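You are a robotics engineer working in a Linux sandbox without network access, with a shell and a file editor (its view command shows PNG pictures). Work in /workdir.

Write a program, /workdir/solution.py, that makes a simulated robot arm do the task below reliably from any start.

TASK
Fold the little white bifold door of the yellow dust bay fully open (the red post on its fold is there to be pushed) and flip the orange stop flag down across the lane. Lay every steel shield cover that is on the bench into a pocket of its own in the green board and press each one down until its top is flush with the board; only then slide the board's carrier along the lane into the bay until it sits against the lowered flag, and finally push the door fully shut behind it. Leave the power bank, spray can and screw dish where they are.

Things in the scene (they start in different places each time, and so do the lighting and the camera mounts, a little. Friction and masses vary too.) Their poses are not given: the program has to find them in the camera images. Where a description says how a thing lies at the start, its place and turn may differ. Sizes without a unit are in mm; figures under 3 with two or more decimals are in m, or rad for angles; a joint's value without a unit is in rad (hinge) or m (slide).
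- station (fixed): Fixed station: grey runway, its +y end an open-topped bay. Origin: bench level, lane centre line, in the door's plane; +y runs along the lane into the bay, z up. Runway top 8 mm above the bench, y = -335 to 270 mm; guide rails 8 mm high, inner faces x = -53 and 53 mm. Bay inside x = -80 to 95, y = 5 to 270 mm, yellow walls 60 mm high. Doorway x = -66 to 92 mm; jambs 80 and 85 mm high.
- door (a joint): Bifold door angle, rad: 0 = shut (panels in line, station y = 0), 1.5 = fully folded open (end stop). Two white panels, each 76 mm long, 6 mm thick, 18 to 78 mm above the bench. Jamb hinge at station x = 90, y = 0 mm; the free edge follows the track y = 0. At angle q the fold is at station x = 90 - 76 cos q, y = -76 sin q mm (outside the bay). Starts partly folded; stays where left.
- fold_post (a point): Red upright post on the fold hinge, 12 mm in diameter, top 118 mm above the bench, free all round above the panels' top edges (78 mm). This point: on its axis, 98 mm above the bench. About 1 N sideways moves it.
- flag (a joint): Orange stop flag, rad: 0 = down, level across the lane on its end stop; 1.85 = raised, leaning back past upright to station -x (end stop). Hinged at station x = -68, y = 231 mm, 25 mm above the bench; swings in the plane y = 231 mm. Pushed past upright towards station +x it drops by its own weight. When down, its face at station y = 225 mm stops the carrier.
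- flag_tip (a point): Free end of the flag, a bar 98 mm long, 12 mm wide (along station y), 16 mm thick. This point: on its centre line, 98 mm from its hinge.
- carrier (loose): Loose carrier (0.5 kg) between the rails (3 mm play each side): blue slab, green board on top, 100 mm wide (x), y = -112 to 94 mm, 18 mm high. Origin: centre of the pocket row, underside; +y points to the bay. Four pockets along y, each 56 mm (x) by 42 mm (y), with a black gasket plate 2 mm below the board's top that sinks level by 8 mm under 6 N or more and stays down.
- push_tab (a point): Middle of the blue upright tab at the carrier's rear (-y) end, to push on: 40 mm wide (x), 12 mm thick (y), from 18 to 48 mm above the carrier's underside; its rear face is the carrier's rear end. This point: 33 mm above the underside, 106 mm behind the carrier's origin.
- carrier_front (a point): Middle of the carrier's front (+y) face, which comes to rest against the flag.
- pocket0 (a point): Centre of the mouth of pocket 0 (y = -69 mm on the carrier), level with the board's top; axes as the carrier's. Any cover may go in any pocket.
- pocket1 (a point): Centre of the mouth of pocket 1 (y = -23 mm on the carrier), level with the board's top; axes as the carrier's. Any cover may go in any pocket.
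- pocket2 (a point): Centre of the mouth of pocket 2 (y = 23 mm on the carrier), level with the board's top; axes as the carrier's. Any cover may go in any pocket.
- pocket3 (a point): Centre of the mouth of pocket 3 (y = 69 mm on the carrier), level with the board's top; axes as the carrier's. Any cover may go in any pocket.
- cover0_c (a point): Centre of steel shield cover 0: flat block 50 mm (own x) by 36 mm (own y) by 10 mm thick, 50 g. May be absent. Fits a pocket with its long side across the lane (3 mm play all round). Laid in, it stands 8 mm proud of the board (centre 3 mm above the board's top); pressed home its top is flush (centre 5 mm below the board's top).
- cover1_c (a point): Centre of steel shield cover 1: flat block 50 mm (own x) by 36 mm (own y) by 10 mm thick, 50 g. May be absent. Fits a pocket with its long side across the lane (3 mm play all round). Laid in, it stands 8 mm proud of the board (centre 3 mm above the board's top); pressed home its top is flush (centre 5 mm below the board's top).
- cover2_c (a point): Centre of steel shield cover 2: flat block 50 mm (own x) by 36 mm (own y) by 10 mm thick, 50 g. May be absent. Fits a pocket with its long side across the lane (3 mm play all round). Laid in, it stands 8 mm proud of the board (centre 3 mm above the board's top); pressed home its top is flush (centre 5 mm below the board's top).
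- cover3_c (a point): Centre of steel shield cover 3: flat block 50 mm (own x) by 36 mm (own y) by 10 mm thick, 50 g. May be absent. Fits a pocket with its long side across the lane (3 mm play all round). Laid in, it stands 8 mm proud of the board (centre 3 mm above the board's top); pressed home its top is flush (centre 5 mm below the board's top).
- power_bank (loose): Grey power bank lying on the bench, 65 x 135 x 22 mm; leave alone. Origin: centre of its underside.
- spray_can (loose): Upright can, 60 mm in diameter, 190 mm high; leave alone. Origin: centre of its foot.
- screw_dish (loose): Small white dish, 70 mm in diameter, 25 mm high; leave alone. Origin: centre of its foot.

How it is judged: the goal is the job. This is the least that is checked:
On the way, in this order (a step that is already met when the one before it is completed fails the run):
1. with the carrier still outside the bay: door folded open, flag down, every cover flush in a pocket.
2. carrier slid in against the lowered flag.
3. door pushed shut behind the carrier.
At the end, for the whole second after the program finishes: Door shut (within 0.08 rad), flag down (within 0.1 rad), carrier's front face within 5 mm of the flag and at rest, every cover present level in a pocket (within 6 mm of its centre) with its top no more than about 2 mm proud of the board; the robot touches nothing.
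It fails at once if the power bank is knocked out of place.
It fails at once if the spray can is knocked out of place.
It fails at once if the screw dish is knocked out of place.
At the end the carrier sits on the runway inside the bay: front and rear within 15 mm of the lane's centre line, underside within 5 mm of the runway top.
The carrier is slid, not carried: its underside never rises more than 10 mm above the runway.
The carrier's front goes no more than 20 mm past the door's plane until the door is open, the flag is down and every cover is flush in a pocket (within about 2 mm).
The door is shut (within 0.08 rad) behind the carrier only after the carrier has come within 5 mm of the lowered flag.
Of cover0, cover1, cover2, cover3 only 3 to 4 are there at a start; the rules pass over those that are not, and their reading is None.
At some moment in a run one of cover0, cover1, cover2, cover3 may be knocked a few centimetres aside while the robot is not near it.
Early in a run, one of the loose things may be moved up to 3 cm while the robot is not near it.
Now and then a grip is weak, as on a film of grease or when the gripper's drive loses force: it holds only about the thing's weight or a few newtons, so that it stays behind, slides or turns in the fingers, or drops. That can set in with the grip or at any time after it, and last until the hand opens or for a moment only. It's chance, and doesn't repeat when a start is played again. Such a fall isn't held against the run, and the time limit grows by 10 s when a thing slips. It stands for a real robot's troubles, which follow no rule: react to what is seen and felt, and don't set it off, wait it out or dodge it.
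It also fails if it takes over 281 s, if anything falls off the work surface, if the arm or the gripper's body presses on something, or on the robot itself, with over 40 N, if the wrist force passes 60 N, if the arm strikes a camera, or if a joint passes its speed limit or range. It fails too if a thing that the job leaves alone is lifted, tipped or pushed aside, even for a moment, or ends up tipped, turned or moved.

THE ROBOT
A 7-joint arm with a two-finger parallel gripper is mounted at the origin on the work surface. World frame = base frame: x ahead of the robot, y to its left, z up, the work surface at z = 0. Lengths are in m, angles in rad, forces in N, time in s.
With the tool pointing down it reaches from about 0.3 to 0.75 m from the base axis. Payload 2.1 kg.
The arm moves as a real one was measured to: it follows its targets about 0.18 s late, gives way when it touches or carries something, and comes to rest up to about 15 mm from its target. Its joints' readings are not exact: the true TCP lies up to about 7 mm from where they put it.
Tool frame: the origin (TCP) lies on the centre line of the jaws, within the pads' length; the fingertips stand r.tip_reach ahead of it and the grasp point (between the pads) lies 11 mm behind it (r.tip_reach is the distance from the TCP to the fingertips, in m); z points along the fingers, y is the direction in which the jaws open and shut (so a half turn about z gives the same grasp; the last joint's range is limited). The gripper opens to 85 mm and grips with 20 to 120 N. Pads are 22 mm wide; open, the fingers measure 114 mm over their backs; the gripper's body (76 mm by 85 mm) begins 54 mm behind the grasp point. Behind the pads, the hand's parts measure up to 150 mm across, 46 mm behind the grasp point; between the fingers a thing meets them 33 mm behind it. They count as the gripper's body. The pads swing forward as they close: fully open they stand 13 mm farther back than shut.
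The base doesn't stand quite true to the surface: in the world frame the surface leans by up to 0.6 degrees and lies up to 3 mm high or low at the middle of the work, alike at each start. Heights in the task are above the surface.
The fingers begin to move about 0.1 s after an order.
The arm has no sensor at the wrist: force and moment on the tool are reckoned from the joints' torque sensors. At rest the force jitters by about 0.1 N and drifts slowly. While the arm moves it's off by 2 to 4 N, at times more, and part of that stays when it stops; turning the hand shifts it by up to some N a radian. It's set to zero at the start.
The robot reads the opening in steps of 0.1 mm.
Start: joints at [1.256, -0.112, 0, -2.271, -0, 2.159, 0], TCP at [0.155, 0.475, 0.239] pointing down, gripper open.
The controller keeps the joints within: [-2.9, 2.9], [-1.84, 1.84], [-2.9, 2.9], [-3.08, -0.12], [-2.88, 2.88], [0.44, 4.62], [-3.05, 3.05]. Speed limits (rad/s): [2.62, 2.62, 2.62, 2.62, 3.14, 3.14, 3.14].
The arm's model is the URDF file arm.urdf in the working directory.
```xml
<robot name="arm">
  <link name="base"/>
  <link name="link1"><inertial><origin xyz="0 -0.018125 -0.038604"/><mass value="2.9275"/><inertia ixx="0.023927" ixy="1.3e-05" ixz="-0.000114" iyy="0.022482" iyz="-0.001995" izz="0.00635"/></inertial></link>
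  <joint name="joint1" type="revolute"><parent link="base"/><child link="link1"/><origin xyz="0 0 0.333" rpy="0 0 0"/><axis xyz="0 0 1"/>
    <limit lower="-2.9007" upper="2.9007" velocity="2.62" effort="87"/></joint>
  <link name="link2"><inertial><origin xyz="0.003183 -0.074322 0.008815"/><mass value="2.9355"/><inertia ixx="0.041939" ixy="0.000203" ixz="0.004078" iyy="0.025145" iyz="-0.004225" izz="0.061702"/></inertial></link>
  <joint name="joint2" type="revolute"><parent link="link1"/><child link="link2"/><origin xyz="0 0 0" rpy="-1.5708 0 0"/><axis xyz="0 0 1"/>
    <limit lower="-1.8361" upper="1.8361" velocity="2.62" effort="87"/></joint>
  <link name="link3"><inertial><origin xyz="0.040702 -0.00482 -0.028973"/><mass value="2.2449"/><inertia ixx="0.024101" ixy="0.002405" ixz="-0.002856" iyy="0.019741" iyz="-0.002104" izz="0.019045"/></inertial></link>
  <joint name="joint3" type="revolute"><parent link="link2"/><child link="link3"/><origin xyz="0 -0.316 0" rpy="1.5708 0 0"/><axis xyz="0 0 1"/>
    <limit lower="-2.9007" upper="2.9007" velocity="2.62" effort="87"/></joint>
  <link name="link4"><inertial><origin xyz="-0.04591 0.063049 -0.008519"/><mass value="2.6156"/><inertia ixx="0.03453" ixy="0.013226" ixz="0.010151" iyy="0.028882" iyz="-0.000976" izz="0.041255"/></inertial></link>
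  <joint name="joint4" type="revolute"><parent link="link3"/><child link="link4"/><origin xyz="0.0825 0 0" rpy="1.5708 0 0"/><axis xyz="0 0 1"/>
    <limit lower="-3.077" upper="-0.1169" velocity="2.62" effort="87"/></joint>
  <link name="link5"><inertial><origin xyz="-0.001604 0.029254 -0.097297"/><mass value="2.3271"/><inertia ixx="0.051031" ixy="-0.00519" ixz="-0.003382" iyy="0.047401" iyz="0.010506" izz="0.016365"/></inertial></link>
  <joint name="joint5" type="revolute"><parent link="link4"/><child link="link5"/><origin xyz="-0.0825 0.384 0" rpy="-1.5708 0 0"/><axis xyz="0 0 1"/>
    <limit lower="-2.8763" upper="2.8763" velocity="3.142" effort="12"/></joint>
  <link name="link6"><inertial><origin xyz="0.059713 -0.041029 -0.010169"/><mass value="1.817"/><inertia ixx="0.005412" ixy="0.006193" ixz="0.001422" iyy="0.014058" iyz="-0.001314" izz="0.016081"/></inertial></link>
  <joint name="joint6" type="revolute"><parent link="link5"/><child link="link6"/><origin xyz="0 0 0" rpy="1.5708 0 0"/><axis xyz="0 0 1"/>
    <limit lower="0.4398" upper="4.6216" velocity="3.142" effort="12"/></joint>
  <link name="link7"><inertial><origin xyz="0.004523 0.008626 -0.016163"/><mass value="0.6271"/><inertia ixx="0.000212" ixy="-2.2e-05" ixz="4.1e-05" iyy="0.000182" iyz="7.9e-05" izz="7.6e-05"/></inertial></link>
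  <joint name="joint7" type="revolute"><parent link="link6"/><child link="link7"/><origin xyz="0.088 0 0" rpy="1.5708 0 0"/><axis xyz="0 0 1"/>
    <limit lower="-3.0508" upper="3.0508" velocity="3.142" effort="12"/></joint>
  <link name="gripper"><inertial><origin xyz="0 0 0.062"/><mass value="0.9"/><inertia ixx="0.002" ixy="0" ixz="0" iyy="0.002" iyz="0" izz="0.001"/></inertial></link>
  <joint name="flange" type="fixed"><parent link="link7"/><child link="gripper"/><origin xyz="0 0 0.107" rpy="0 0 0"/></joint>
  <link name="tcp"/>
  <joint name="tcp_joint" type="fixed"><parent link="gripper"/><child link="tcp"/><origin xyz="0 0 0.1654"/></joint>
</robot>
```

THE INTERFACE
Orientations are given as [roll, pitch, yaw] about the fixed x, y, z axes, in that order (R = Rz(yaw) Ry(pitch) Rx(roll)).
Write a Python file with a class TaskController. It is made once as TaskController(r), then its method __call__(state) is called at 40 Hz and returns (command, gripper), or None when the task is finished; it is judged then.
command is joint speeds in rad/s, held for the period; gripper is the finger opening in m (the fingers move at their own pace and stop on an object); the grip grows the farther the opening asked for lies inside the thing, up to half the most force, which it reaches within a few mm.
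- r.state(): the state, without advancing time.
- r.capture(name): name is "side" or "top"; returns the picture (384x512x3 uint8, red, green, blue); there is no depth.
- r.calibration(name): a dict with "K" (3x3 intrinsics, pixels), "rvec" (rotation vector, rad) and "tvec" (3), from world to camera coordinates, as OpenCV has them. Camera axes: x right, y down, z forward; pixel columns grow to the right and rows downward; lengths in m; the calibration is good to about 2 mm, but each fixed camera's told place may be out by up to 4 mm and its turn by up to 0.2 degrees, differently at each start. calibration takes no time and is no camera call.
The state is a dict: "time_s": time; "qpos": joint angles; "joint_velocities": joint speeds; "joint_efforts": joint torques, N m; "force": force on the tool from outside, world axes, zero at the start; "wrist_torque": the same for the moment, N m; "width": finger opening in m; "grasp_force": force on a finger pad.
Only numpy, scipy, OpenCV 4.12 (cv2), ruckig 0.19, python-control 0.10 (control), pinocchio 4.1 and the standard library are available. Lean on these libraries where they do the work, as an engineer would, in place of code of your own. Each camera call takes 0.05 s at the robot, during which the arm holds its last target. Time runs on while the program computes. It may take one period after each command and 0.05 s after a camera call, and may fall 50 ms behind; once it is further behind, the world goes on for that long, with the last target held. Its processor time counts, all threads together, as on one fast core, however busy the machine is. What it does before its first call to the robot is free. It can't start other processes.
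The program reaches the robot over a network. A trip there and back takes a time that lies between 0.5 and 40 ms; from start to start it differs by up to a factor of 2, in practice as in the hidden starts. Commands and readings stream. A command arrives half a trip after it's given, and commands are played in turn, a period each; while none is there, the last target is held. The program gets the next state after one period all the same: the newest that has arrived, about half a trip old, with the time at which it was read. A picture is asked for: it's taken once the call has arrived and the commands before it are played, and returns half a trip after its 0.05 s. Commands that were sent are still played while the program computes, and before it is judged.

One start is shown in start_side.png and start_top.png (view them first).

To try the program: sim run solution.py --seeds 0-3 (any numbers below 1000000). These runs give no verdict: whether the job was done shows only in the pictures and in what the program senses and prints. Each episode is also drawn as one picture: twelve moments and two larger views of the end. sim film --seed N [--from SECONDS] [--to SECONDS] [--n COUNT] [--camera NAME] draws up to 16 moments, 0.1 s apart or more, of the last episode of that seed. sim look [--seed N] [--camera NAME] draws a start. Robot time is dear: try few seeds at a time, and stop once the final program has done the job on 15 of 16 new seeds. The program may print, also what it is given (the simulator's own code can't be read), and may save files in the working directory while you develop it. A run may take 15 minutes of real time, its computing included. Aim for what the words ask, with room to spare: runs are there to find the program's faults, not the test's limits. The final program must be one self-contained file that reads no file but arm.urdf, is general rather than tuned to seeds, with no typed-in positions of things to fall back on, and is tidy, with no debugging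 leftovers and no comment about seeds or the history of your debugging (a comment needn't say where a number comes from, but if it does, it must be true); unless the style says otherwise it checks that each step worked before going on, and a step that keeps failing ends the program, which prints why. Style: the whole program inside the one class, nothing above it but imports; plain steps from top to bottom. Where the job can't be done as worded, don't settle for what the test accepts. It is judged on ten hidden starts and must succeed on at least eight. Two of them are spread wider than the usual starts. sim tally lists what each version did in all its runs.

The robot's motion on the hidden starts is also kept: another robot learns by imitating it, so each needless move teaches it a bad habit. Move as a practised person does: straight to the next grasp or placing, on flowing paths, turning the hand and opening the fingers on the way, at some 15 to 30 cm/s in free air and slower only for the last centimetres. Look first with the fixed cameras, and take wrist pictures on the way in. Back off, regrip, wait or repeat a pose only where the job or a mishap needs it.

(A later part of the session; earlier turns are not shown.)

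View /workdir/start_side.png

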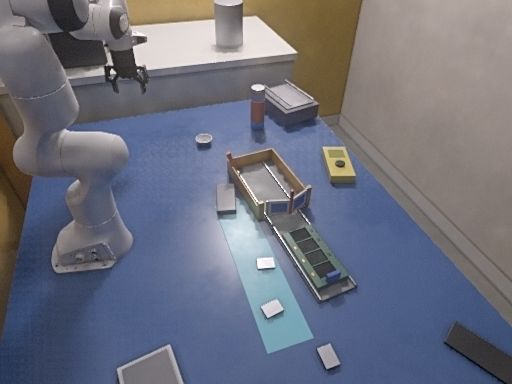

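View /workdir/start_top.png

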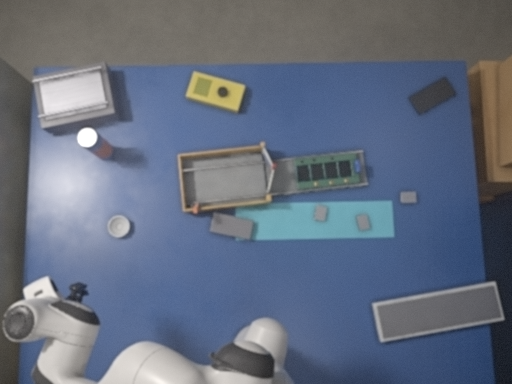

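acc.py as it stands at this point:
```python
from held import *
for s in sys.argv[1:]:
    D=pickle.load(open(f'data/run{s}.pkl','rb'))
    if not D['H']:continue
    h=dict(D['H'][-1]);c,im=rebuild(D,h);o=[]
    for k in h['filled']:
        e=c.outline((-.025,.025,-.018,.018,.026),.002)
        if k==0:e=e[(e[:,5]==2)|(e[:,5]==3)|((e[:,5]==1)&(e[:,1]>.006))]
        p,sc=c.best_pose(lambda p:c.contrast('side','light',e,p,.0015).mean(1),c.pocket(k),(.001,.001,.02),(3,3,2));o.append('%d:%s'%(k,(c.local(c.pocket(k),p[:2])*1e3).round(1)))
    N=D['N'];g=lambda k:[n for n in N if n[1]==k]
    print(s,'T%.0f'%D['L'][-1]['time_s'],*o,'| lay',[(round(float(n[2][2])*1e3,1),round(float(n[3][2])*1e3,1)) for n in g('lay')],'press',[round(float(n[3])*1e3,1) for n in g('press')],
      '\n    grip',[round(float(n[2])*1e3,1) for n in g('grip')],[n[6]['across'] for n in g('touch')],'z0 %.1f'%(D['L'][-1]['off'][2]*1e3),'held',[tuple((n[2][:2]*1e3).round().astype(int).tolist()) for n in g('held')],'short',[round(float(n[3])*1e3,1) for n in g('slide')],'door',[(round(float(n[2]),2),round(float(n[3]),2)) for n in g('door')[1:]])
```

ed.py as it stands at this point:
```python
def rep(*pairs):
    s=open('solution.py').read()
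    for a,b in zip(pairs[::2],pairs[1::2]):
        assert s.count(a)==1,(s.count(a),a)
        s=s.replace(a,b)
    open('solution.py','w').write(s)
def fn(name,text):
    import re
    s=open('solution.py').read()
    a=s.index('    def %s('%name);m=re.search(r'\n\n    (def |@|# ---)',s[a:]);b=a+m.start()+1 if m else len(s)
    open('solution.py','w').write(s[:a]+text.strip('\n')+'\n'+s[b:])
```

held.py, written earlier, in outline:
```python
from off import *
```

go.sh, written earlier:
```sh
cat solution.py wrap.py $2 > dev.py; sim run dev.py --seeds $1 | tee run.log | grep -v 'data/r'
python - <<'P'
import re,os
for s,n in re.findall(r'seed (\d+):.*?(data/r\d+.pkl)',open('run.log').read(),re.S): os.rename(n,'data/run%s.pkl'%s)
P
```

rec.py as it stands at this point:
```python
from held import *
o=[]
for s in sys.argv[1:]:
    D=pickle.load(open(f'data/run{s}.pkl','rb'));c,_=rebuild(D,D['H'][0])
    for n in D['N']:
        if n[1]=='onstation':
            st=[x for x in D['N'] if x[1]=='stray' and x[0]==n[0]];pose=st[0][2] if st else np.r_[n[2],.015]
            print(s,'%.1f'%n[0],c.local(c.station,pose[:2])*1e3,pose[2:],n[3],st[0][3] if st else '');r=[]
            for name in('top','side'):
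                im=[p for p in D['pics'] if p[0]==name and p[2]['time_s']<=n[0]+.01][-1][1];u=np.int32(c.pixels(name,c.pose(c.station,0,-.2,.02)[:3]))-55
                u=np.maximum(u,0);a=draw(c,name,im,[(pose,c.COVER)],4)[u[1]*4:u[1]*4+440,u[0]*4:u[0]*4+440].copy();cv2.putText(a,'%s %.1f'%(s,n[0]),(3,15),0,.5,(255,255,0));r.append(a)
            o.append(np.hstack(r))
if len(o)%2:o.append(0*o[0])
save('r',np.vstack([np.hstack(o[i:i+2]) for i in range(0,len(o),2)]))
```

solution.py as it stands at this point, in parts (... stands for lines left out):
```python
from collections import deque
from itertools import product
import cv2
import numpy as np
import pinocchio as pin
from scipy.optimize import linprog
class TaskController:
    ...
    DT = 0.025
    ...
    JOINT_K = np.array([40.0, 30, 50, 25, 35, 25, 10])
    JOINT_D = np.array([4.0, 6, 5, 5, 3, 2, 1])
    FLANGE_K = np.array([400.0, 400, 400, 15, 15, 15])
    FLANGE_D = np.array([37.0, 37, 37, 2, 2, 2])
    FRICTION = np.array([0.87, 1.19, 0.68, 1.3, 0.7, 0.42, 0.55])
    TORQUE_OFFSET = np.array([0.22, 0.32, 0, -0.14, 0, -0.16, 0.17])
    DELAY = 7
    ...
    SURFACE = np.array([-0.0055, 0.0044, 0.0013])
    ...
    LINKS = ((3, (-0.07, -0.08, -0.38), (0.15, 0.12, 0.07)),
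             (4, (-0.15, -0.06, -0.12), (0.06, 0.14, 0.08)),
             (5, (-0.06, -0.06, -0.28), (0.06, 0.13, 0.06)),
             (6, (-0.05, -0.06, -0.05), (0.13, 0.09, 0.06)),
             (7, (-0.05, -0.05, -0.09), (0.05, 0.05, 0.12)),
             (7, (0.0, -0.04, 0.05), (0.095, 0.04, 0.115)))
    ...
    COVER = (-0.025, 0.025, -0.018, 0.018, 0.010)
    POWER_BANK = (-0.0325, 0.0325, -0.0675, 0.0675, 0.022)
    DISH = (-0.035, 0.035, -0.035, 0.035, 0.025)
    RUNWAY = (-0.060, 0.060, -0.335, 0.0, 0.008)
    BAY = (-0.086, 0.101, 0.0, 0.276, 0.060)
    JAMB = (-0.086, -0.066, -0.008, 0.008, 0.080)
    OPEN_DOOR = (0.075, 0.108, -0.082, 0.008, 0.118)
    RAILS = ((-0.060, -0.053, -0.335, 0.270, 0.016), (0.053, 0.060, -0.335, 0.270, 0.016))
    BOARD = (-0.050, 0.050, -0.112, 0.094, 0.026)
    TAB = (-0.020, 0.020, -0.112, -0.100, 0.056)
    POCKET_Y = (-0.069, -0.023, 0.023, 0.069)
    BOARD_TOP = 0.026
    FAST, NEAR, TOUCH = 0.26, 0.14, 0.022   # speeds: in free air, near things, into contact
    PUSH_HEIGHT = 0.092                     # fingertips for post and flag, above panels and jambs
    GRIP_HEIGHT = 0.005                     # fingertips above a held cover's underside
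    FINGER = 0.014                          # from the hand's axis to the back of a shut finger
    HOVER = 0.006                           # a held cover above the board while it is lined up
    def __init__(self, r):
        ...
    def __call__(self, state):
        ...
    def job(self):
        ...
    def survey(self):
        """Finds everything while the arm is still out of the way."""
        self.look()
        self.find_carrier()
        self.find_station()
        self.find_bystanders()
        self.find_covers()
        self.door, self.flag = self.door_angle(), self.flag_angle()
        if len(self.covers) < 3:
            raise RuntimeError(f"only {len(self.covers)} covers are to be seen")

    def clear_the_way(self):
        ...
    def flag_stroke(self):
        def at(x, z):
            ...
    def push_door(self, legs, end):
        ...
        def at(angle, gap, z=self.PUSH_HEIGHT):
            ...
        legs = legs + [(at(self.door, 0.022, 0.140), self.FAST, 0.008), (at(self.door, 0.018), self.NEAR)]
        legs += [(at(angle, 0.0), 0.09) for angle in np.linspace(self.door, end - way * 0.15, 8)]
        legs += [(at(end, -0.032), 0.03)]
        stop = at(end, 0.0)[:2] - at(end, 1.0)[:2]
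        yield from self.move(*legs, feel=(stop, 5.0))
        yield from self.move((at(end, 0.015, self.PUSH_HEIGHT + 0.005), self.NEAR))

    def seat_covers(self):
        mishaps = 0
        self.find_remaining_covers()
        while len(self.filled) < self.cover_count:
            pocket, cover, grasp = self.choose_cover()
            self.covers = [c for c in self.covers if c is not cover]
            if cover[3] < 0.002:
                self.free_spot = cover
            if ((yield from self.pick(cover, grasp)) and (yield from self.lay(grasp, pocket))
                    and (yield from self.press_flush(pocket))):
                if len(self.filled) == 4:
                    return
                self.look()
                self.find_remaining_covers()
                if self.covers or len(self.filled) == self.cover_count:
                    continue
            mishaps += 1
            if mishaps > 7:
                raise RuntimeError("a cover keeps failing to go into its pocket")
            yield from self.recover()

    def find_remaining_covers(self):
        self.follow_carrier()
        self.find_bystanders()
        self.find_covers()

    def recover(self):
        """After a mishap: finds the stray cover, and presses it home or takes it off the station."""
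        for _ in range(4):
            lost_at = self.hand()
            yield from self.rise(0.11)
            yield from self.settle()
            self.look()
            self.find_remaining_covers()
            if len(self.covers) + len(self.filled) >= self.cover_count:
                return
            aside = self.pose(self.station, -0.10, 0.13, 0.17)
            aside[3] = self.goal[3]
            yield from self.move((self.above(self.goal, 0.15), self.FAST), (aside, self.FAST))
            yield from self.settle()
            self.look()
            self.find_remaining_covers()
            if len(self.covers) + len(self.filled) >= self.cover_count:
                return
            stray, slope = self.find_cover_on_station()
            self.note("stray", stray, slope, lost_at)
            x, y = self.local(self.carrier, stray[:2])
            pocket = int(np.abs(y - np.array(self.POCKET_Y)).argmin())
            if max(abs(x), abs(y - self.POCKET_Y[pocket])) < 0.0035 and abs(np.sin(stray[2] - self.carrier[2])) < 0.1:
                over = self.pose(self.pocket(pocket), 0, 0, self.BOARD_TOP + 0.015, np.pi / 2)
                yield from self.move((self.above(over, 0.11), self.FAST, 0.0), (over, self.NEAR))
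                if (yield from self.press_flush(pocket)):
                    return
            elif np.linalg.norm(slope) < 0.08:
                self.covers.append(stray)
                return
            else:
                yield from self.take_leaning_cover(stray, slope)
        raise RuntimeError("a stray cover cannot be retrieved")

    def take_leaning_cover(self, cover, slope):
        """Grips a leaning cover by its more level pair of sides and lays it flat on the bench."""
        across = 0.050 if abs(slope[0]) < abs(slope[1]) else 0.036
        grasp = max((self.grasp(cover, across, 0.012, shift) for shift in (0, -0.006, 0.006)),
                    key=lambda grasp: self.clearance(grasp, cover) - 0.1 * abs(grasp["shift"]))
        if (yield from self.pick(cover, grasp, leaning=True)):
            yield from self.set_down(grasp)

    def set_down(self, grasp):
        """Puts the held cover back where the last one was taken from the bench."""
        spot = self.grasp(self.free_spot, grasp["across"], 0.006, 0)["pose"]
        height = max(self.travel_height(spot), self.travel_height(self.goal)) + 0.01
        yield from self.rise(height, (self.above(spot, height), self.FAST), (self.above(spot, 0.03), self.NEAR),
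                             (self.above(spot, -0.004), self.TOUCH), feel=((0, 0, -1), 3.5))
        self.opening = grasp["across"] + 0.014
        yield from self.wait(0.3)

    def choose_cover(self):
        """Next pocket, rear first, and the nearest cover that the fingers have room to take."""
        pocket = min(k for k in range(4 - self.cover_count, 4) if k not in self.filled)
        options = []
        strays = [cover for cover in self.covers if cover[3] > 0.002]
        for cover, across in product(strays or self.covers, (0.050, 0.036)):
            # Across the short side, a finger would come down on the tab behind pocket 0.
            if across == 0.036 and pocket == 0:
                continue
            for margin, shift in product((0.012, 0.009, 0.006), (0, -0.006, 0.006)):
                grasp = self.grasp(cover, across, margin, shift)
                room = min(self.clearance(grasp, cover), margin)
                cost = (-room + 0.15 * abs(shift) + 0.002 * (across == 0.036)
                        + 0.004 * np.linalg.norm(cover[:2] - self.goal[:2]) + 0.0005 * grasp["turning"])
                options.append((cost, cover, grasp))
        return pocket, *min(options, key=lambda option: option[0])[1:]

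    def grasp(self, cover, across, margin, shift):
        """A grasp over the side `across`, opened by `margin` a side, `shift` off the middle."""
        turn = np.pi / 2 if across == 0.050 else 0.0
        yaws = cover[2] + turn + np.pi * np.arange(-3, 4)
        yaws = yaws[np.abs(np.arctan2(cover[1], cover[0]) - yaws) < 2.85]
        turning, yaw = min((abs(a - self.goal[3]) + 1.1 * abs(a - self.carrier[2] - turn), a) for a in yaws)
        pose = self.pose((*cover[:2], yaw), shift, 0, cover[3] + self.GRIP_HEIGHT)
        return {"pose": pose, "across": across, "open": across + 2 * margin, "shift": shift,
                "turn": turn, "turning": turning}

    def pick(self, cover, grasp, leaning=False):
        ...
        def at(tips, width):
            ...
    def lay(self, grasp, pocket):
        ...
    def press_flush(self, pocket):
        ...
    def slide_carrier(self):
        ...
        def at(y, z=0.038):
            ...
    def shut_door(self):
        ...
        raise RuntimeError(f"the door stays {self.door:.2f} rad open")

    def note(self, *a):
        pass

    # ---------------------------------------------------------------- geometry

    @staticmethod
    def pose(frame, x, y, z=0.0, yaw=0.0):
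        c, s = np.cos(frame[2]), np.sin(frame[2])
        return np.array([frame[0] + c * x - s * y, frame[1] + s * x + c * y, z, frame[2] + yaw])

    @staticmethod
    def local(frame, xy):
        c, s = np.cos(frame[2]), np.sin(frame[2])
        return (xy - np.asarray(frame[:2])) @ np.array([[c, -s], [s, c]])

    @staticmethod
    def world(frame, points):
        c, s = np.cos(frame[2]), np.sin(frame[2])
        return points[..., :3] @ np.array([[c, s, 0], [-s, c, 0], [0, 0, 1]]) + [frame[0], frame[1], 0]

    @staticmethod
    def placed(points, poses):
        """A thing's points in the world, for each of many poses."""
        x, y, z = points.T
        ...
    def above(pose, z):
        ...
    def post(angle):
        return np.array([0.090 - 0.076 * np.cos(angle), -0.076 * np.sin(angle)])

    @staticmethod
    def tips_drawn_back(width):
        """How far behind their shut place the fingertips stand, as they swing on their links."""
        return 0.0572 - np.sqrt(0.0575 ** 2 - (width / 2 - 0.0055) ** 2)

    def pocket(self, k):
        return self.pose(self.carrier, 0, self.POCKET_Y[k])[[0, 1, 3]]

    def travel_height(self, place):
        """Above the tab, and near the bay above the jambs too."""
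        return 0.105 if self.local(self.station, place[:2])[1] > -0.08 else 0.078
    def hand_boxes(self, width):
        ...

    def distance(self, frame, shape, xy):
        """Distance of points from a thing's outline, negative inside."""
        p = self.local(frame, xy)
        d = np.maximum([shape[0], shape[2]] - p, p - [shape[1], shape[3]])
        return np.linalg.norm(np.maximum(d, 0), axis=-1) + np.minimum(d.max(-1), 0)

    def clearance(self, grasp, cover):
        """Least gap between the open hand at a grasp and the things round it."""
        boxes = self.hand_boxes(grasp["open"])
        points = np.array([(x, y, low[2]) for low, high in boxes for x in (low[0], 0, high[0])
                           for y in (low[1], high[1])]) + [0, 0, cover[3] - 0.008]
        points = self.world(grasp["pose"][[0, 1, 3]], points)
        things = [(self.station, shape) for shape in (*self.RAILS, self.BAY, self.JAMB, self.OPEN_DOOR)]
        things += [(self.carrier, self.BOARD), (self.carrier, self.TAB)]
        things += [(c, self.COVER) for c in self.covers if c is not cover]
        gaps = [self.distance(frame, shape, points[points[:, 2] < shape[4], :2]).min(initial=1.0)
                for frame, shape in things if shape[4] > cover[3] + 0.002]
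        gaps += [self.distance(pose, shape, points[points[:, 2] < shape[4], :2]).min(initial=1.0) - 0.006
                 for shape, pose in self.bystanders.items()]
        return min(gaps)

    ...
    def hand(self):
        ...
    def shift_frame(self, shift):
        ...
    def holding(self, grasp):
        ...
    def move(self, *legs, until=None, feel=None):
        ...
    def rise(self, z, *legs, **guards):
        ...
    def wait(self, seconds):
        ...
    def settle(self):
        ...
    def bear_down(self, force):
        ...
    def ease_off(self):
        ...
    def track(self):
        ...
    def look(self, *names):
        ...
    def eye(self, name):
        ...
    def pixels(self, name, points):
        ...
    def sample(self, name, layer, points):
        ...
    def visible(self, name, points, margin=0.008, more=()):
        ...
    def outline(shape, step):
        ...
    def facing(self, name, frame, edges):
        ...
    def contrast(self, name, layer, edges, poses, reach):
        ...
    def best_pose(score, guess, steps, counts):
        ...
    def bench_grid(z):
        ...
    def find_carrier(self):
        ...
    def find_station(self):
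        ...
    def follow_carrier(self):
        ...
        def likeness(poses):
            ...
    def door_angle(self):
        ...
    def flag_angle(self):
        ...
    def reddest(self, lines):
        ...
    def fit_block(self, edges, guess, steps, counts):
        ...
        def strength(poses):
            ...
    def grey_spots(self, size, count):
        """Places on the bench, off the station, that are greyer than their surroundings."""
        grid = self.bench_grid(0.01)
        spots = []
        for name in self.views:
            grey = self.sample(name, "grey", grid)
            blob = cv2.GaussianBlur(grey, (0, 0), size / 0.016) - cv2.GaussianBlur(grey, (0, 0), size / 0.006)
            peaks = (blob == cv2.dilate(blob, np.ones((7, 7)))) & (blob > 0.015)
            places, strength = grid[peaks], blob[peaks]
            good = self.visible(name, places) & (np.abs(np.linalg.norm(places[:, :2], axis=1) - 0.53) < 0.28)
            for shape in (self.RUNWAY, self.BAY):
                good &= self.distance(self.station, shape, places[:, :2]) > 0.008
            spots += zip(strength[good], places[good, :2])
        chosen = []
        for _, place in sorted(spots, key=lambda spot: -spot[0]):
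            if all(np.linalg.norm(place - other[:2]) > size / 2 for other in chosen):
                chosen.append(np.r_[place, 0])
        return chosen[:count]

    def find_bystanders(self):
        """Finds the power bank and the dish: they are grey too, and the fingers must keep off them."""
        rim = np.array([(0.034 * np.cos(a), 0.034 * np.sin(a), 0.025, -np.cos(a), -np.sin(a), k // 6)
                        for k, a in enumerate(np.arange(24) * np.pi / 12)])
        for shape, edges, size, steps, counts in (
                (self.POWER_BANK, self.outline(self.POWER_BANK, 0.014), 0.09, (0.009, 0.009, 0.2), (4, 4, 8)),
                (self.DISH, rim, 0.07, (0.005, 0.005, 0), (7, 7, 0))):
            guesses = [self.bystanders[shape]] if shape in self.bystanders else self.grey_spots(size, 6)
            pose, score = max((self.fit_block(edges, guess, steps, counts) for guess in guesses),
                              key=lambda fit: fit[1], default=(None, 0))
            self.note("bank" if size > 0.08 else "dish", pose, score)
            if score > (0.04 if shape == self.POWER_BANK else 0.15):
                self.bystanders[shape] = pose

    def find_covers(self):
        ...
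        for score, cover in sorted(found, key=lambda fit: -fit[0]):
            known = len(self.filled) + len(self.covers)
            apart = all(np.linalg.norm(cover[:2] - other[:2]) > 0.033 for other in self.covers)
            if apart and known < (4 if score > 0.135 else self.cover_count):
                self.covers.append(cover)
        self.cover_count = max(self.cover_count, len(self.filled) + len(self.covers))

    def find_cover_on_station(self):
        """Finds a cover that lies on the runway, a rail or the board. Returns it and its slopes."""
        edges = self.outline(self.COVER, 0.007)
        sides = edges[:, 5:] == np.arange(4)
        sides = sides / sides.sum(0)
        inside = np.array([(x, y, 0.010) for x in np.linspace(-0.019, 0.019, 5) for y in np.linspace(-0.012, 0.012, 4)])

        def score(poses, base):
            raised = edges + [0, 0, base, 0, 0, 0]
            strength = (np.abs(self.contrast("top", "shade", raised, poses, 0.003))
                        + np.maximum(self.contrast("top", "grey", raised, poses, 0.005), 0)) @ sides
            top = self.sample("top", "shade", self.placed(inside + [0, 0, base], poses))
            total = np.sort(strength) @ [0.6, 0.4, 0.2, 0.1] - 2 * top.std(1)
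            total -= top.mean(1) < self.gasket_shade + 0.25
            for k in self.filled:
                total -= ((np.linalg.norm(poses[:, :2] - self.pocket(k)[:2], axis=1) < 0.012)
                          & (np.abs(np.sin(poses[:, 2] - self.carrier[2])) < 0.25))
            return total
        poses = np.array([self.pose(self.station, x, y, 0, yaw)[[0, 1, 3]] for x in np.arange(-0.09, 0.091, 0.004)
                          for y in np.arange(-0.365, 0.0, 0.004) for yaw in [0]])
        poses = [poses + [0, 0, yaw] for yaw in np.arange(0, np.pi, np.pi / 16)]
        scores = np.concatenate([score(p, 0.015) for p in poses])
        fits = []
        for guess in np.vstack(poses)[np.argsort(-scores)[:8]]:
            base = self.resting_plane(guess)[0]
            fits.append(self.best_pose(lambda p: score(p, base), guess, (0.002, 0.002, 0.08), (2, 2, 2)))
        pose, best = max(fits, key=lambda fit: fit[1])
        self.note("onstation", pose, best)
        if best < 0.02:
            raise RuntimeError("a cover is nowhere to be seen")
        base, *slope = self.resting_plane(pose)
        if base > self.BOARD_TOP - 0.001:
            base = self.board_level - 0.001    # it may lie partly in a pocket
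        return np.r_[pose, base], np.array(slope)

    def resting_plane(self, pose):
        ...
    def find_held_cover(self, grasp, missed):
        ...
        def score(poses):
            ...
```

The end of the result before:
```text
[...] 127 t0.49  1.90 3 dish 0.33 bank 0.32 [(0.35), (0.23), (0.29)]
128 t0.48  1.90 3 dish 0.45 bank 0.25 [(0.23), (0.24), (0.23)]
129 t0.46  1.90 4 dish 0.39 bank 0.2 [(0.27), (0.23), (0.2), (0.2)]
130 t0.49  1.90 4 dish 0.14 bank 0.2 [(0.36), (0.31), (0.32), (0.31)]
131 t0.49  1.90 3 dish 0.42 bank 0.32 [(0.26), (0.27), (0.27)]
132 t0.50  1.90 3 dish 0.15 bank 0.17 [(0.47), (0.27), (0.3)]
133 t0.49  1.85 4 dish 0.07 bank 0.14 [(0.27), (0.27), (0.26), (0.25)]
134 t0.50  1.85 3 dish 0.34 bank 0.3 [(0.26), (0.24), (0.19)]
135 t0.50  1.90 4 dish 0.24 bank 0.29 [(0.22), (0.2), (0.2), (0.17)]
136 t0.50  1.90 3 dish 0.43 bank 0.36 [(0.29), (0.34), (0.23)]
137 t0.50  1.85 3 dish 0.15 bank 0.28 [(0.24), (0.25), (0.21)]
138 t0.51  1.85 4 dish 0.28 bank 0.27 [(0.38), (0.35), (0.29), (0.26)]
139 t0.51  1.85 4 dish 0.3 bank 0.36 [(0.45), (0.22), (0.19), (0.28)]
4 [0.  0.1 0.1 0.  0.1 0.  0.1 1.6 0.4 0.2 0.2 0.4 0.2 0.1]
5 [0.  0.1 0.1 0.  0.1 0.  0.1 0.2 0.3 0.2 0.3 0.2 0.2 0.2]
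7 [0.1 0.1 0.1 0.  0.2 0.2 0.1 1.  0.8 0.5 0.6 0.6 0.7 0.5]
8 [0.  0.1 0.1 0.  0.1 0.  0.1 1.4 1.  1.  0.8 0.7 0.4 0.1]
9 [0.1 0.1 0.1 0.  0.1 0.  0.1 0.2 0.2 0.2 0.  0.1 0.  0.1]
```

```bash
cd /workdir; sed -i 's/POWER_BANK else 0.15)/POWER_BANK else 0.17)/' solution.py; sed -i "s/PLAN=.*/PLAN=[-.054,'bias',-.049,-.057]/" drop.py; cat > knock.py <<'E'

Dev=TaskController
class TaskController(Dev):
    CAP=160
    def __init__(s,r):
        s.done=set();Dev.__init__(s,r)
    def choose_cover(s):
        k=len(s.filled)
        if k not in s.done and k:
            s.done.add(k);_,c,g=Dev.choose_cover(s);d=[None,(0,.028),(.018,0),(.03,.01)][k]
            c[:2]=s.pose(g['pose'][[0,1,3]],*d)[:2];print('pretend knock',d)
        return Dev.choose_cover(s)
E
bash go.sh 120,135 drop.py; bash go.sh 101 knock.py; python acc.py 120 135 101; python rec.py 120 135 101
```

View /workdir/pics/r.png

```text
seed 120: ran (77.59 s, 0.99 s of it while the program computed)
  peaks (forces smoothed over 0.04 s; joint_speed as a share of its limit): {'wrist_N': 18.99, 'joint_speed': 0.58}
  printed:
    forced drop
    The cover slipped out of the fingers.
    The cover slipped out of the fingers.
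    forced drop
    The cover slipped out of the fingers.
    forced drop
    The cover slipped out of the fingers.
    Done.
seed 135: ran (80.48 s, 1.23 s of it while the program computed)
  peaks (forces smoothed over 0.04 s; joint_speed as a share of its limit): {'wrist_N': 18.4, 'joint_speed': 0.54}
  printed:
    forced drop
    The cover slipped out of the fingers.
    The cover stands on the pocket's rim.
    forced drop
    The cover slipped out of the fingers.
    forced drop
    The cover slipped out of the fingers.
    Done.
seed 120 drawn, picture: /workdir/pics/film_78_120.png
seed 135 drawn, picture: /workdir/pics/film_78_135.png
2 run
seed 101: ran (80.38 s, 1.27 s of it while the program computed)
  peaks (forces smoothed over 0.04 s; joint_speed as a share of its limit): {'wrist_N': 17.34, 'joint_speed': 0.57}
  printed:
    pretend knock (0, 0.028)
    The fingers did not get down beside the cover.
    pretend knock (0.018, 0)
    The fingers missed the cover.
    pretend knock (0.03, 0.01)
    The fingers missed the cover.
    Done.
seed 101 drawn, picture: /workdir/pics/film_79_101.png
1 run
120 T76 0:[ 0.7 -1. ] 1:[1.1 0.9] 2:[0.2 0.5] | lay [(-1.6, -4.4), (-1.7, -4.4), (-1.6, -4.7), (-2.6, -5.2)] press [-0.3, -0.1, 0.1, 0.0] 
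    grip [3.8, 2.1, 1.7, 2.0, 2.5, 2.3, 4.5, 4.5] [0.05, 0.05, 0.05, 0.05, 0.05, 0.05, 0.036, 0.036] z0 0.1 held [(-1, 1), (-2, 4), (-1, 2), (1, -2)] short [0.9] door [(1.49, -0.05), (0.03, 0.05), (0.02, -0.1)]
135 T79 0:[ 0.8 -0.9] 1:[-0.4 -0.4] 2:[-0.1  0.2] | lay [(-1.9, -4.8), (-0.2, -0.4), (-2.2, -4.9), (-2.1, -5.2), (-2.1, -4.7)] press [-0.1, 0.1, 0.0, 0.0] 
    grip [3.7, 2.6, 2.7, 4.4, 4.6, 2.4, 2.4] [0.05, 0.05, 0.05, 0.036, 0.036, 0.05, 0.05] z0 -0.1 held [(0, 3), (0, 0), (0, -1), (0, 2), (0, 1)] short [0.3] door [(1.49, 0.1), (0.03, 0.15), (-0.01, -0.1)]
101 T79 0:[ 2.4 -1.8] 1:[-1.4 -2.4] 2:[-0.4 -0.3] | lay [(-1.6, -6.3), (-3.8, -4.7), (-2.2, -5.1), (-1.2, -4.8)] press [-0.2, -0.0, 0.1, 0.0] 
    grip [3.9, 2.3, 2.4, 4.4, 3.2, 2.4] [0.05, 0.05, 0.05, 0.05, 0.036, 0.05, 0.05] z0 0.3 held [(0, 1), (0, 0), (1, 2), (0, 1)] short [0.9] door [(1.5, 0.0), (0.03, 0.05)]
Traceback (most recent call last):
  File "/workdir/rec.py", line 14, in <module>
    save('r',np.vstack([np.hstack(o[i:i+2]) for i in range(0,len(o),2)]))
             ~~~~~~~~~^^^^^^^^^^^^^^^^^^^^^^^^^^^^^^^^^^^^^^^^^^^^^^^^^^
ValueError: need at least one array to concatenate
```

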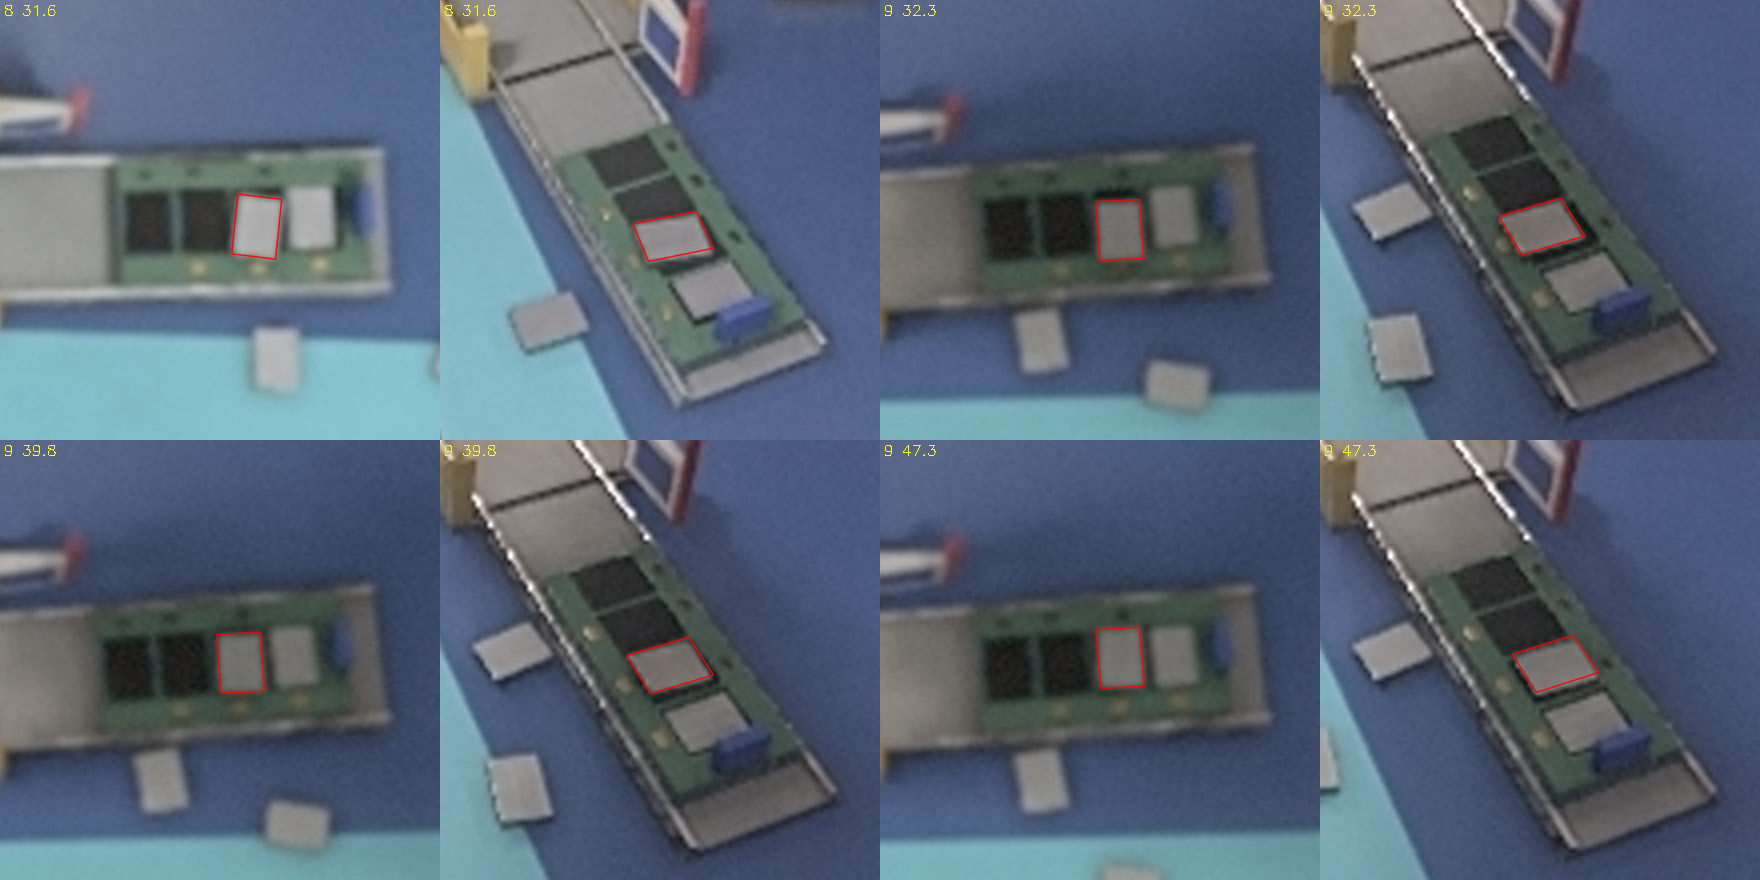

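```bash
cd /workdir; cat > lean.py <<'E'

Dev=TaskController
class TaskController(Dev):
    CAP=170
    PLAN=[(-.068,-.2,.2),(-.062,-.25,1.4),(-.02,-.065,.5),(-.045,-.06,0.)]
    def __init__(s,r):
        s.done=set();Dev.__init__(s,r)
    def lay(s,g,p):
        k=len(s.filled)
        if k not in s.done:
            s.done.add(k);x,y,a=s.PLAN[k];q=s.pose(s.station,x,y,.036,g['turn']-a)
            yield from s.rise(.1,(s.above(q,.1),.26),(q,.14));s.opening=g['across']+.012;yield from s.wait(.3);print('left at',s.PLAN[k]);return False
        return (yield from Dev.lay(s,g,p))
E
bash go.sh 104 lean.py; python acc.py 104; python rec.py 104
```

View /workdir/pics/r.png

```text
seed 104: ran (70.43 s, 3.51 s of it while the program computed)
  peaks (forces smoothed over 0.04 s; joint_speed as a share of its limit): {'wrist_N': 15.24, 'joint_speed': 0.49}
  printed:
    left at (-0.068, -0.2, 0.2)
    left at (-0.062, -0.25, 1.4)
    The cover slipped out of the fingers.
    The fingers did not get down beside the cover.
    The fingers did not get down beside the cover.
    The fingers did not get down beside the cover.
    The fingers did not get down beside the cover.
    The fingers did not get down beside the cover.
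    Stopped: a cover keeps failing to go into its pocket
seed 104 drawn, picture: /workdir/pics/film_80_104.png
1 run
104 T69 | lay [(-1.9, -4.9)] press [-0.1] 
    grip [3.7, 2.5, 2.5, 2.8] [0.05, 0.05, 0.05, 0.05, 0.05, 0.05, 0.05, 0.05, 0.05] z0 0.1 held [(-5, 5)] short [] door [(1.49, 0.0)]
104 38.1 [ -82.64  -250.051] [ 1.492 -0.   ] 0.46890187935105393 [-0. -0.]
104 44.9 [ -82.861 -249.879] [ 1.492 -0.   ] 0.4788476246169635 [-0. -0.]
104 51.9 [ -82.861 -249.879] [ 1.492 -0.   ] 0.4751784474189793 [-0. -0.]
104 58.8 [ -82.832 -249.981] [ 1.487 -0.   ] 0.4773589878955058 [-0. -0.]
104 65.8 [ -82.741 -250.009] [ 1.5 -0. ] 0.475112308050905 [-0. -0.]
```

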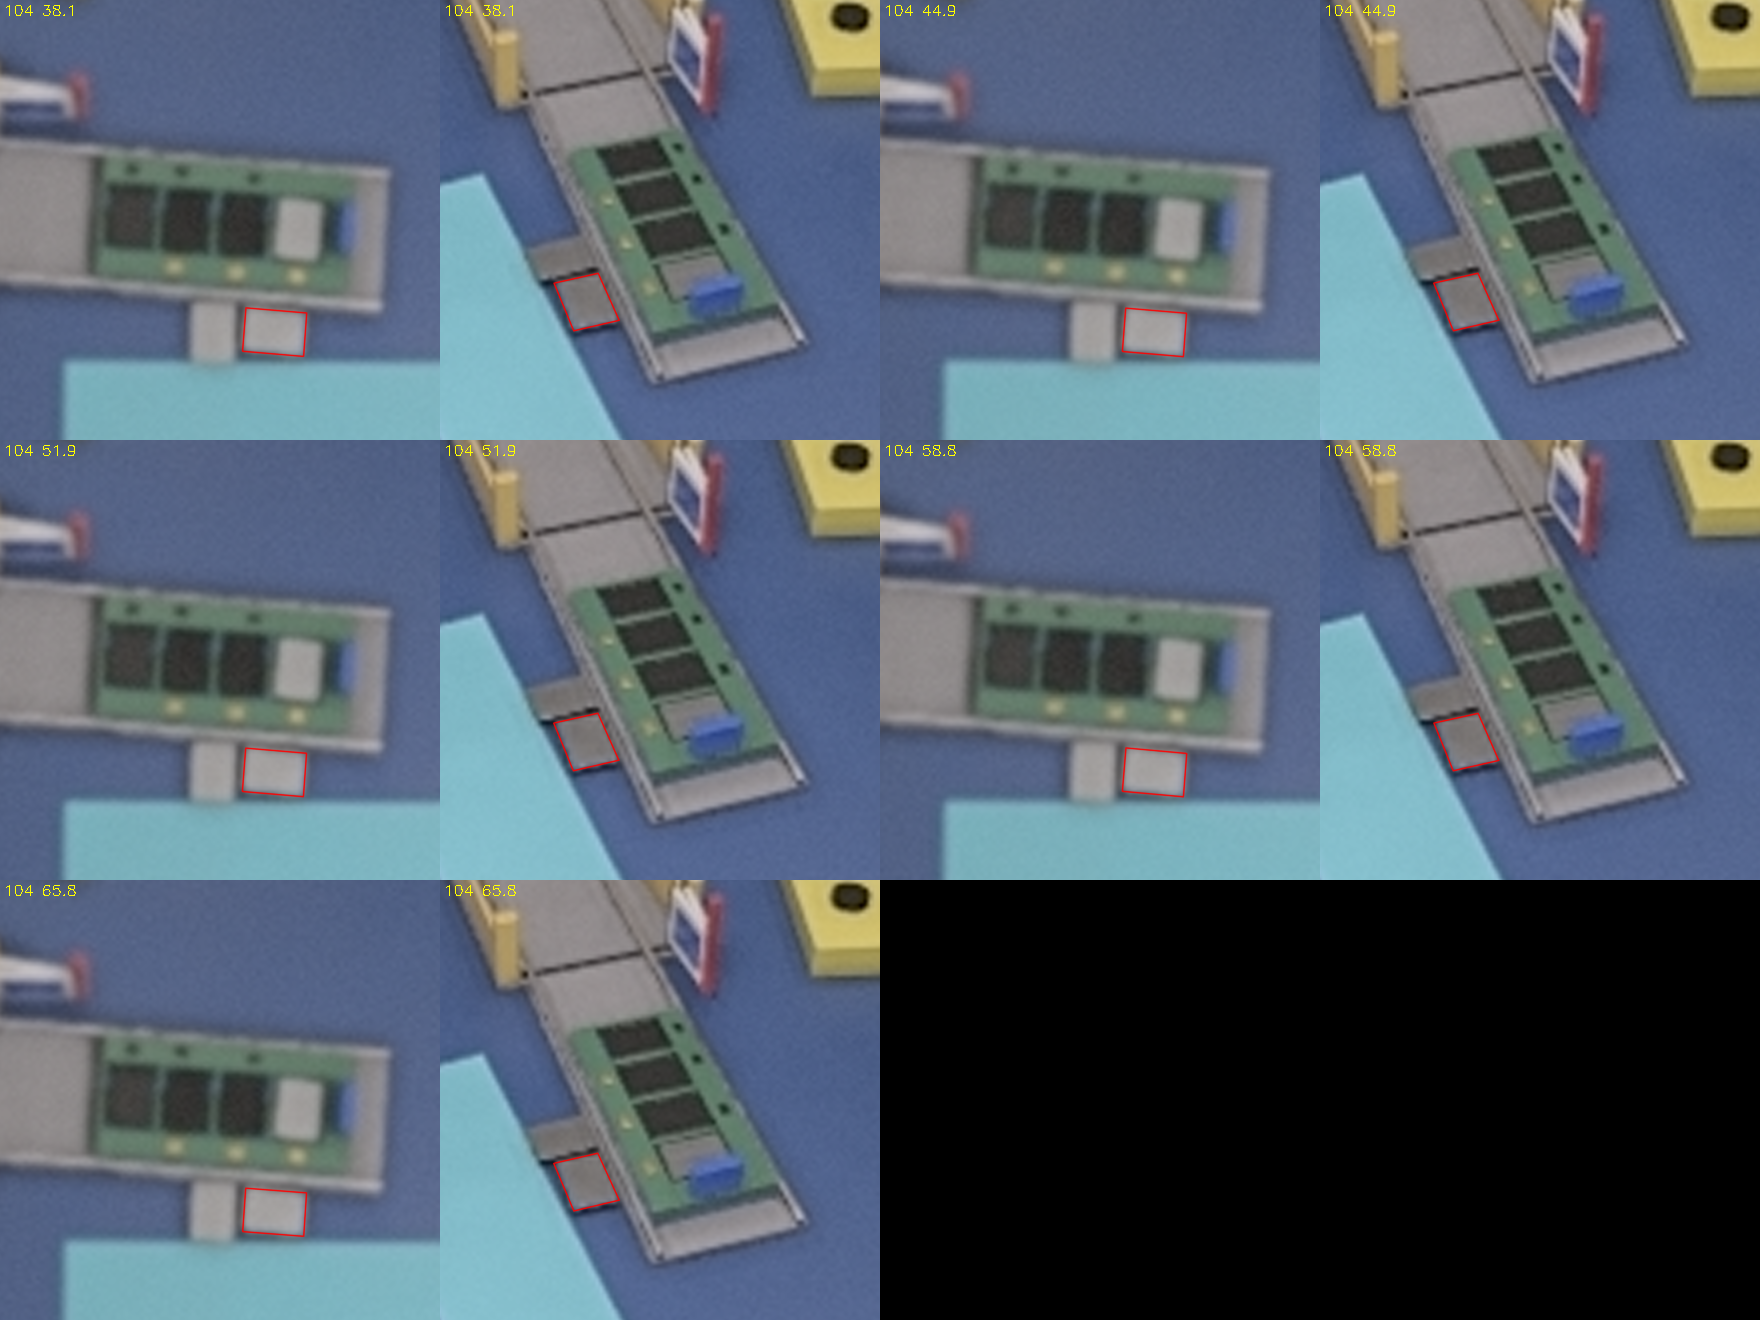

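```bash
cd /workdir; cp data/run104.pkl data/run1040.pkl; python - <<'E'
from ed import *
s=open('solution.py').read()
a=s.index('    def seat_covers');b=s.index('    def set_down')
s=s[:a]+'''    def seat_covers(self):
        """Seats the covers one by one, looking for the next while the last is being pressed."""
        self.find_loose_things()
        seated, setbacks = True, 0
        while len(self.filled) < self.cover_count:
            if not seated or not self.covers:
                yield from self.find_missing_covers()
            seated = yield from self.seat_next_cover(setbacks)
            setbacks = 0 if seated else setbacks + 1
            if setbacks > 6:
                raise RuntimeError("a cover keeps failing to go into its pocket")
            if seated and len(self.filled) < 4:
                self.look()
                self.find_loose_things()

    def seat_next_cover(self, setbacks):
        """Picks, lays and presses a cover; one that a mishap has left awkwardly is dealt with first."""
        pocket, cover, grasp = self.choose_cover()
        self.covers = [other for other in self.covers if other is not cover]
        on_bench = cover[3] < 0.002
        if on_bench:
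            self.free_spot = cover
        for k in range(4):
            off = self.local(self.pocket(k), cover[:2])
            if np.abs(off).max() < 0.0035 and abs(np.sin(cover[2] - self.carrier[2])) < 0.1:
                over = self.pose(self.pocket(k), 0, 0, self.BOARD_TOP + 0.015, np.pi / 2)
                yield from self.move((self.above(over, 0.11), self.FAST, 0.0), (over, self.NEAR))
                return (yield from self.press_flush(k))
        slope = self.resting_plane(cover)[1:] if not on_bench else np.zeros(2)
        if np.linalg.norm(slope) > 0.08:
            yield from self.take_leaning_cover(cover, slope)
            return False
        if on_bench and grasp["room"] < 0.001 + 0.002 * min(setbacks, 2):
            yield from self.drag_clear(cover)
            return False
        return ((yield from self.pick(cover, grasp)) and (yield from self.lay(grasp, pocket))
                and (yield from self.press_flush(pocket)))

    def find_missing_covers(self):
        """After a mishap: looks from where the hand is and, if a cover is missing, with the arm aside."""
        aside = self.above(self.pose(self.station, -0.10, 0.13), 0.17)
        aside[3] = self.goal[3]
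        for legs in ([], [(self.above(self.goal, 0.15), self.FAST), (aside, self.FAST)]):
            yield from self.rise(0.11, *legs)
            yield from self.settle()
            self.look()
            self.find_loose_things()
            if len(self.covers) + len(self.filled) >= self.cover_count:
                return
        while len(self.covers) + len(self.filled) < self.cover_count:
            self.covers.append(self.find_stray_cover())

    def drag_clear(self, cover):
        """Draws a hemmed-in cover out under the fingertips, to where there is room to grip it."""
        print("There is no room for the fingers beside the cover.")
        rim = self.outline(self.COVER, 0.008)
        things = [(self.station, self.RUNWAY), (self.station, self.BAY), *((c, self.COVER) for c in self.covers),
                  *((pose, shape) for shape, pose in self.bystanders.items())]

        def room(step):
            return sum(min(self.distance(frame, shape, self.world(cover, rim)[:, :2] + share * step).min()
                           for frame, shape in things) for share in (0.3, 0.6, 1.0))
        step = max((0.04 * np.array([np.cos(a), np.sin(a)]) for a in np.arange(16) * np.pi / 8), key=room)
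        top = self.grasp(cover, 0.050, 0.0, 0.0)["pose"]
        yield from self.rise(0.09, (self.above(top, 0.105), self.FAST, 0.0), (self.above(top, 0.024), self.NEAR),
                             (self.above(top, -0.002), self.TOUCH), feel=((0, 0, -1), 3.0))
        yield from self.move((self.goal + [*step, 0, 0], 0.06))

    def take_leaning_cover(self, cover, slope):
        """Grips a leaning cover by its more level pair of sides and lays it flat on the bench."""
        print("A cover leans on the station.")
        across = 0.050 if abs(slope[0]) < abs(slope[1]) else 0.036
        grasp = max((self.grasp(cover, across, 0.012, shift) for shift in (0, -0.006, 0.006)),
                    key=lambda grasp: grasp["room"] - 0.1 * abs(grasp["shift"]))
        if (yield from self.pick(cover, grasp, leaning=True)):
            yield from self.set_down(grasp)

'''+s[b:]
open('solution.py','w').write(s)
rep('''                room = min(self.clearance(grasp, cover), margin)
                cost = (-room +''','''                cost = (-grasp["room"] +''',
'''        return {"pose": pose, "across": across, "open": across + 2 * margin, "shift": shift,
                "turn": turn, "turning": turning}''','''        return {"pose": pose, "across": across, "open": across + 2 * margin, "shift": shift, "turn": turn,
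                "turning": turning, "room": min(self.clearance(pose, across + 2 * margin, cover), margin)}''',
'def clearance(self, grasp, cover):','def clearance(self, pose, width, cover):','self.hand_boxes(grasp["open"])','self.hand_boxes(width)','self.world(grasp["pose"][[0, 1, 3]], points)','self.world(pose[[0, 1, 3]], points)',
'''        self.find_bystanders()
        self.find_covers()
        self.door''','''        self.find_loose_things()
        self.door''',
'''    def find_bystanders(''','''    def find_loose_things(self):
        self.follow_carrier()
        self.find_bystanders()
        self.find_covers()

    def find_bystanders(''',
'''        grid = self.bench_grid(0.01)
        spots = []
''','''        grid = self.bench_grid(0.01)
        station = np.minimum(*(self.distance(self.station, shape, grid[..., :2]) for shape in (self.RUNWAY, self.BAY)))
        spots = []
''','''            grey = self.sample(name, "grey", grid)
''','''            grey = self.sample(name, "grey", grid)
            grey[station < 0.004] = np.median(grey)
''','& (blob > 0.015)','& (blob > 0.015) & (station > 0.008)',
'''            for shape in (self.RUNWAY, self.BAY):
                good &= self.distance(self.station, shape, places[:, :2]) > 0.008
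''','',
'def find_cover_on_station','def find_stray_cover')
fn('find_stray_cover','''
    def find_stray_cover(self):
        """Searches the top view for a cover that lies on the station or hard against something."""
        edges = self.outline(self.COVER, 0.007)
        sides = edges[:, 5:] == np.arange(4)
        sides = sides / sides.sum(0)
        inside = np.array(list(product(np.linspace(-0.019, 0.019, 5), np.linspace(-0.012, 0.012, 4), [0.010])))

        def score(poses, base):
            raised = edges + [0, 0, base, 0, 0, 0]
            strength = (np.abs(self.contrast("top", "shade", raised, poses, 0.003))
                        + np.maximum(self.contrast("top", "grey", raised, poses, 0.005), 0)) @ sides
            top = self.sample("top", "shade", self.placed(inside + [0, 0, base], poses))
            total = np.sort(strength) @ [0.6, 0.4, 0.2, 0.1] - 2 * top.std(1)
            for k in self.filled:
                total -= ((np.linalg.norm(poses[:, :2] - self.pocket(k)[:2], axis=1) < 0.012)
                          & (np.abs(np.sin(poses[:, 2] - self.carrier[2])) < 0.25))
            return total
        grid = self.bench_grid(0.025)
        places = grid[(self.sample("top", "grey", grid) > 0.8)
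                      & (self.sample("top", "shade", grid) > self.gasket_shade + 0.25)]
        places = places[self.visible("top", places, 0.02) & self.within_reach(places), :2]
        for frame, shape in [(self.station, self.BAY), *self.loose_things()]:
            places = places[self.distance(frame, shape, places) > 0.008]
        poses = [np.c_[places, np.full(len(places), yaw)] for yaw in np.arange(16) * np.pi / 16]
        scores = np.concatenate([score(p, 0.015) for p in poses])
        fits = []
        for guess in np.vstack(poses)[np.argsort(-scores)[:8]]:
            base = self.resting_plane(guess)[0]
            fits.append(self.best_pose(lambda p: score(p, base), guess, (0.002, 0.002, 0.08), (2, 2, 2)))
        pose, best = max(fits, key=lambda fit: fit[1])
        self.note("onstation", pose, best, self.resting_plane(pose))
        if best < 0.05:
            raise RuntimeError("a cover is nowhere to be seen")
        # On the board it may lie partly in a pocket, a little lower.
        return np.r_[pose, min(self.resting_plane(pose)[0], self.board_level - 0.001)]
''')
rep('(np.abs(np.linalg.norm(places[:, :2], axis=1) - 0.53) < 0.28)','self.within_reach(places)',
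'''    def pocket(self, k):''','''    @staticmethod
    def within_reach(points):
        return np.abs(np.linalg.norm(points[:, :2], axis=1) - 0.53) < 0.28

    def loose_things(self):
        """Pose and shape of each thing known to lie loose on the bench."""
        return [(c, self.COVER) for c in self.covers] + [(pose, shape) for shape, pose in self.bystanders.items()]

    def pocket(self, k):''',
'''(self.station, self.BAY), *((c, self.COVER) for c in self.covers),
                  *((pose, shape) for shape, pose in self.bystanders.items())]''','(self.station, self.BAY), *self.loose_things()]')
s=open('rec.py').read()
s=s.replace("st=[x for x in D['N'] if x[1]=='stray' and x[0]==n[0]];pose=st[0][2] if st else np.r_[n[2],.015]","pose=np.r_[n[2],n[4][0]]").replace("st[0][3] if st else ''","n[4]")
open('rec.py','w').write(s)
E
cat > stray.py <<'E'
from held import *
for s in (1040,8,9):
    D=pickle.load(open(f'data/run{s}.pkl','rb'));p=D['pics'];d={'st':p[0][2],'side':[p[0][1]],'top':[p[1][1]],'side_cal':D['cal']['side'],'top_cal':D['cal']['top']}
    c=TaskController(R(d));c.survey();N=[];c.note=lambda *a:N.append(a)
    for n in [n for n in D['N'] if n[1]=='onstation'][:2]:
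        for name in('top','side'): _,im,d['st']=[x for x in p if x[0]==name and x[2]['time_s']<=n[0]+.01][-1];d[name]=[im]
        c.filled=D['filled'][:sum(1 for x in D['N'] if x[1]=='press' and x[0]<n[0])];c.covers=[];c.look();c.find_loose_things();print(s,c.filled,[c.local(c.station,k[:2]) for k in c.covers],len([x for x in N if x[0]=='cover']))
        try:
          for _ in range(5-len(c.covers)-len(c.filled)):t=time.time();k=c.find_stray_cover();c.covers.append(k);print('   ',c.local(c.station,k[:2]),k[2:],N[-1][2],time.time()-t)
        except RuntimeError as e:print('   ',e,N[-1][2])
E
python stray.py; (python off.py 0 20; python off.py 100 140) | sed 's/.*flag [0-9.]* \([0-9]\).*/\1/' | tr -d '\n'
```

```text
1040 [0] [array([-0.061, -0.574]), array([-0.078, -0.202]), array([-0.083, -0.25 ])] 5
    [-0.001 -0.261] [2.814 0.025] 0.40001937968390333 0.2535731792449951
1040 [0] [array([-0.06 , -0.574]), array([-0.083, -0.25 ])] 10
    [-0.001 -0.261] [2.814 0.025] 0.3995803435359683 0.252335786819458
    [-0.089 -0.199] [-0.05 -0.  ] 0.3064948324114084 0.24632525444030762
8 [0] [array([-0.121, -0.398]), array([-0.112, -0.239])] 7
    [-0.007 -0.224] [3.03  0.025] 0.6203489327111414 0.2519500255584717
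    [-0.001 -0.268] [0.308 0.025] 0.3268789945329939 0.24302887916564941
9 [0] [array([-0.093, -0.142]), array([-0.138, -0.251])] 8
    [-0.009 -0.212] [3.15  0.025] 0.657626631909183 0.43491411209106445
    [-0.    -0.258] [0.313 0.025] 0.3376625895925931 0.27965807914733887
9 [0] [array([-0.093, -0.142]), array([-0.138, -0.251])] 17
    [-0.003 -0.213] [0.016 0.025] 0.6330309027859142 0.25804615020751953
    [-0.    -0.258] [0.313 0.025] 0.34172910047428945 0.30998802185058594
444434344444344444434434433344434344444344344433344334343344
```

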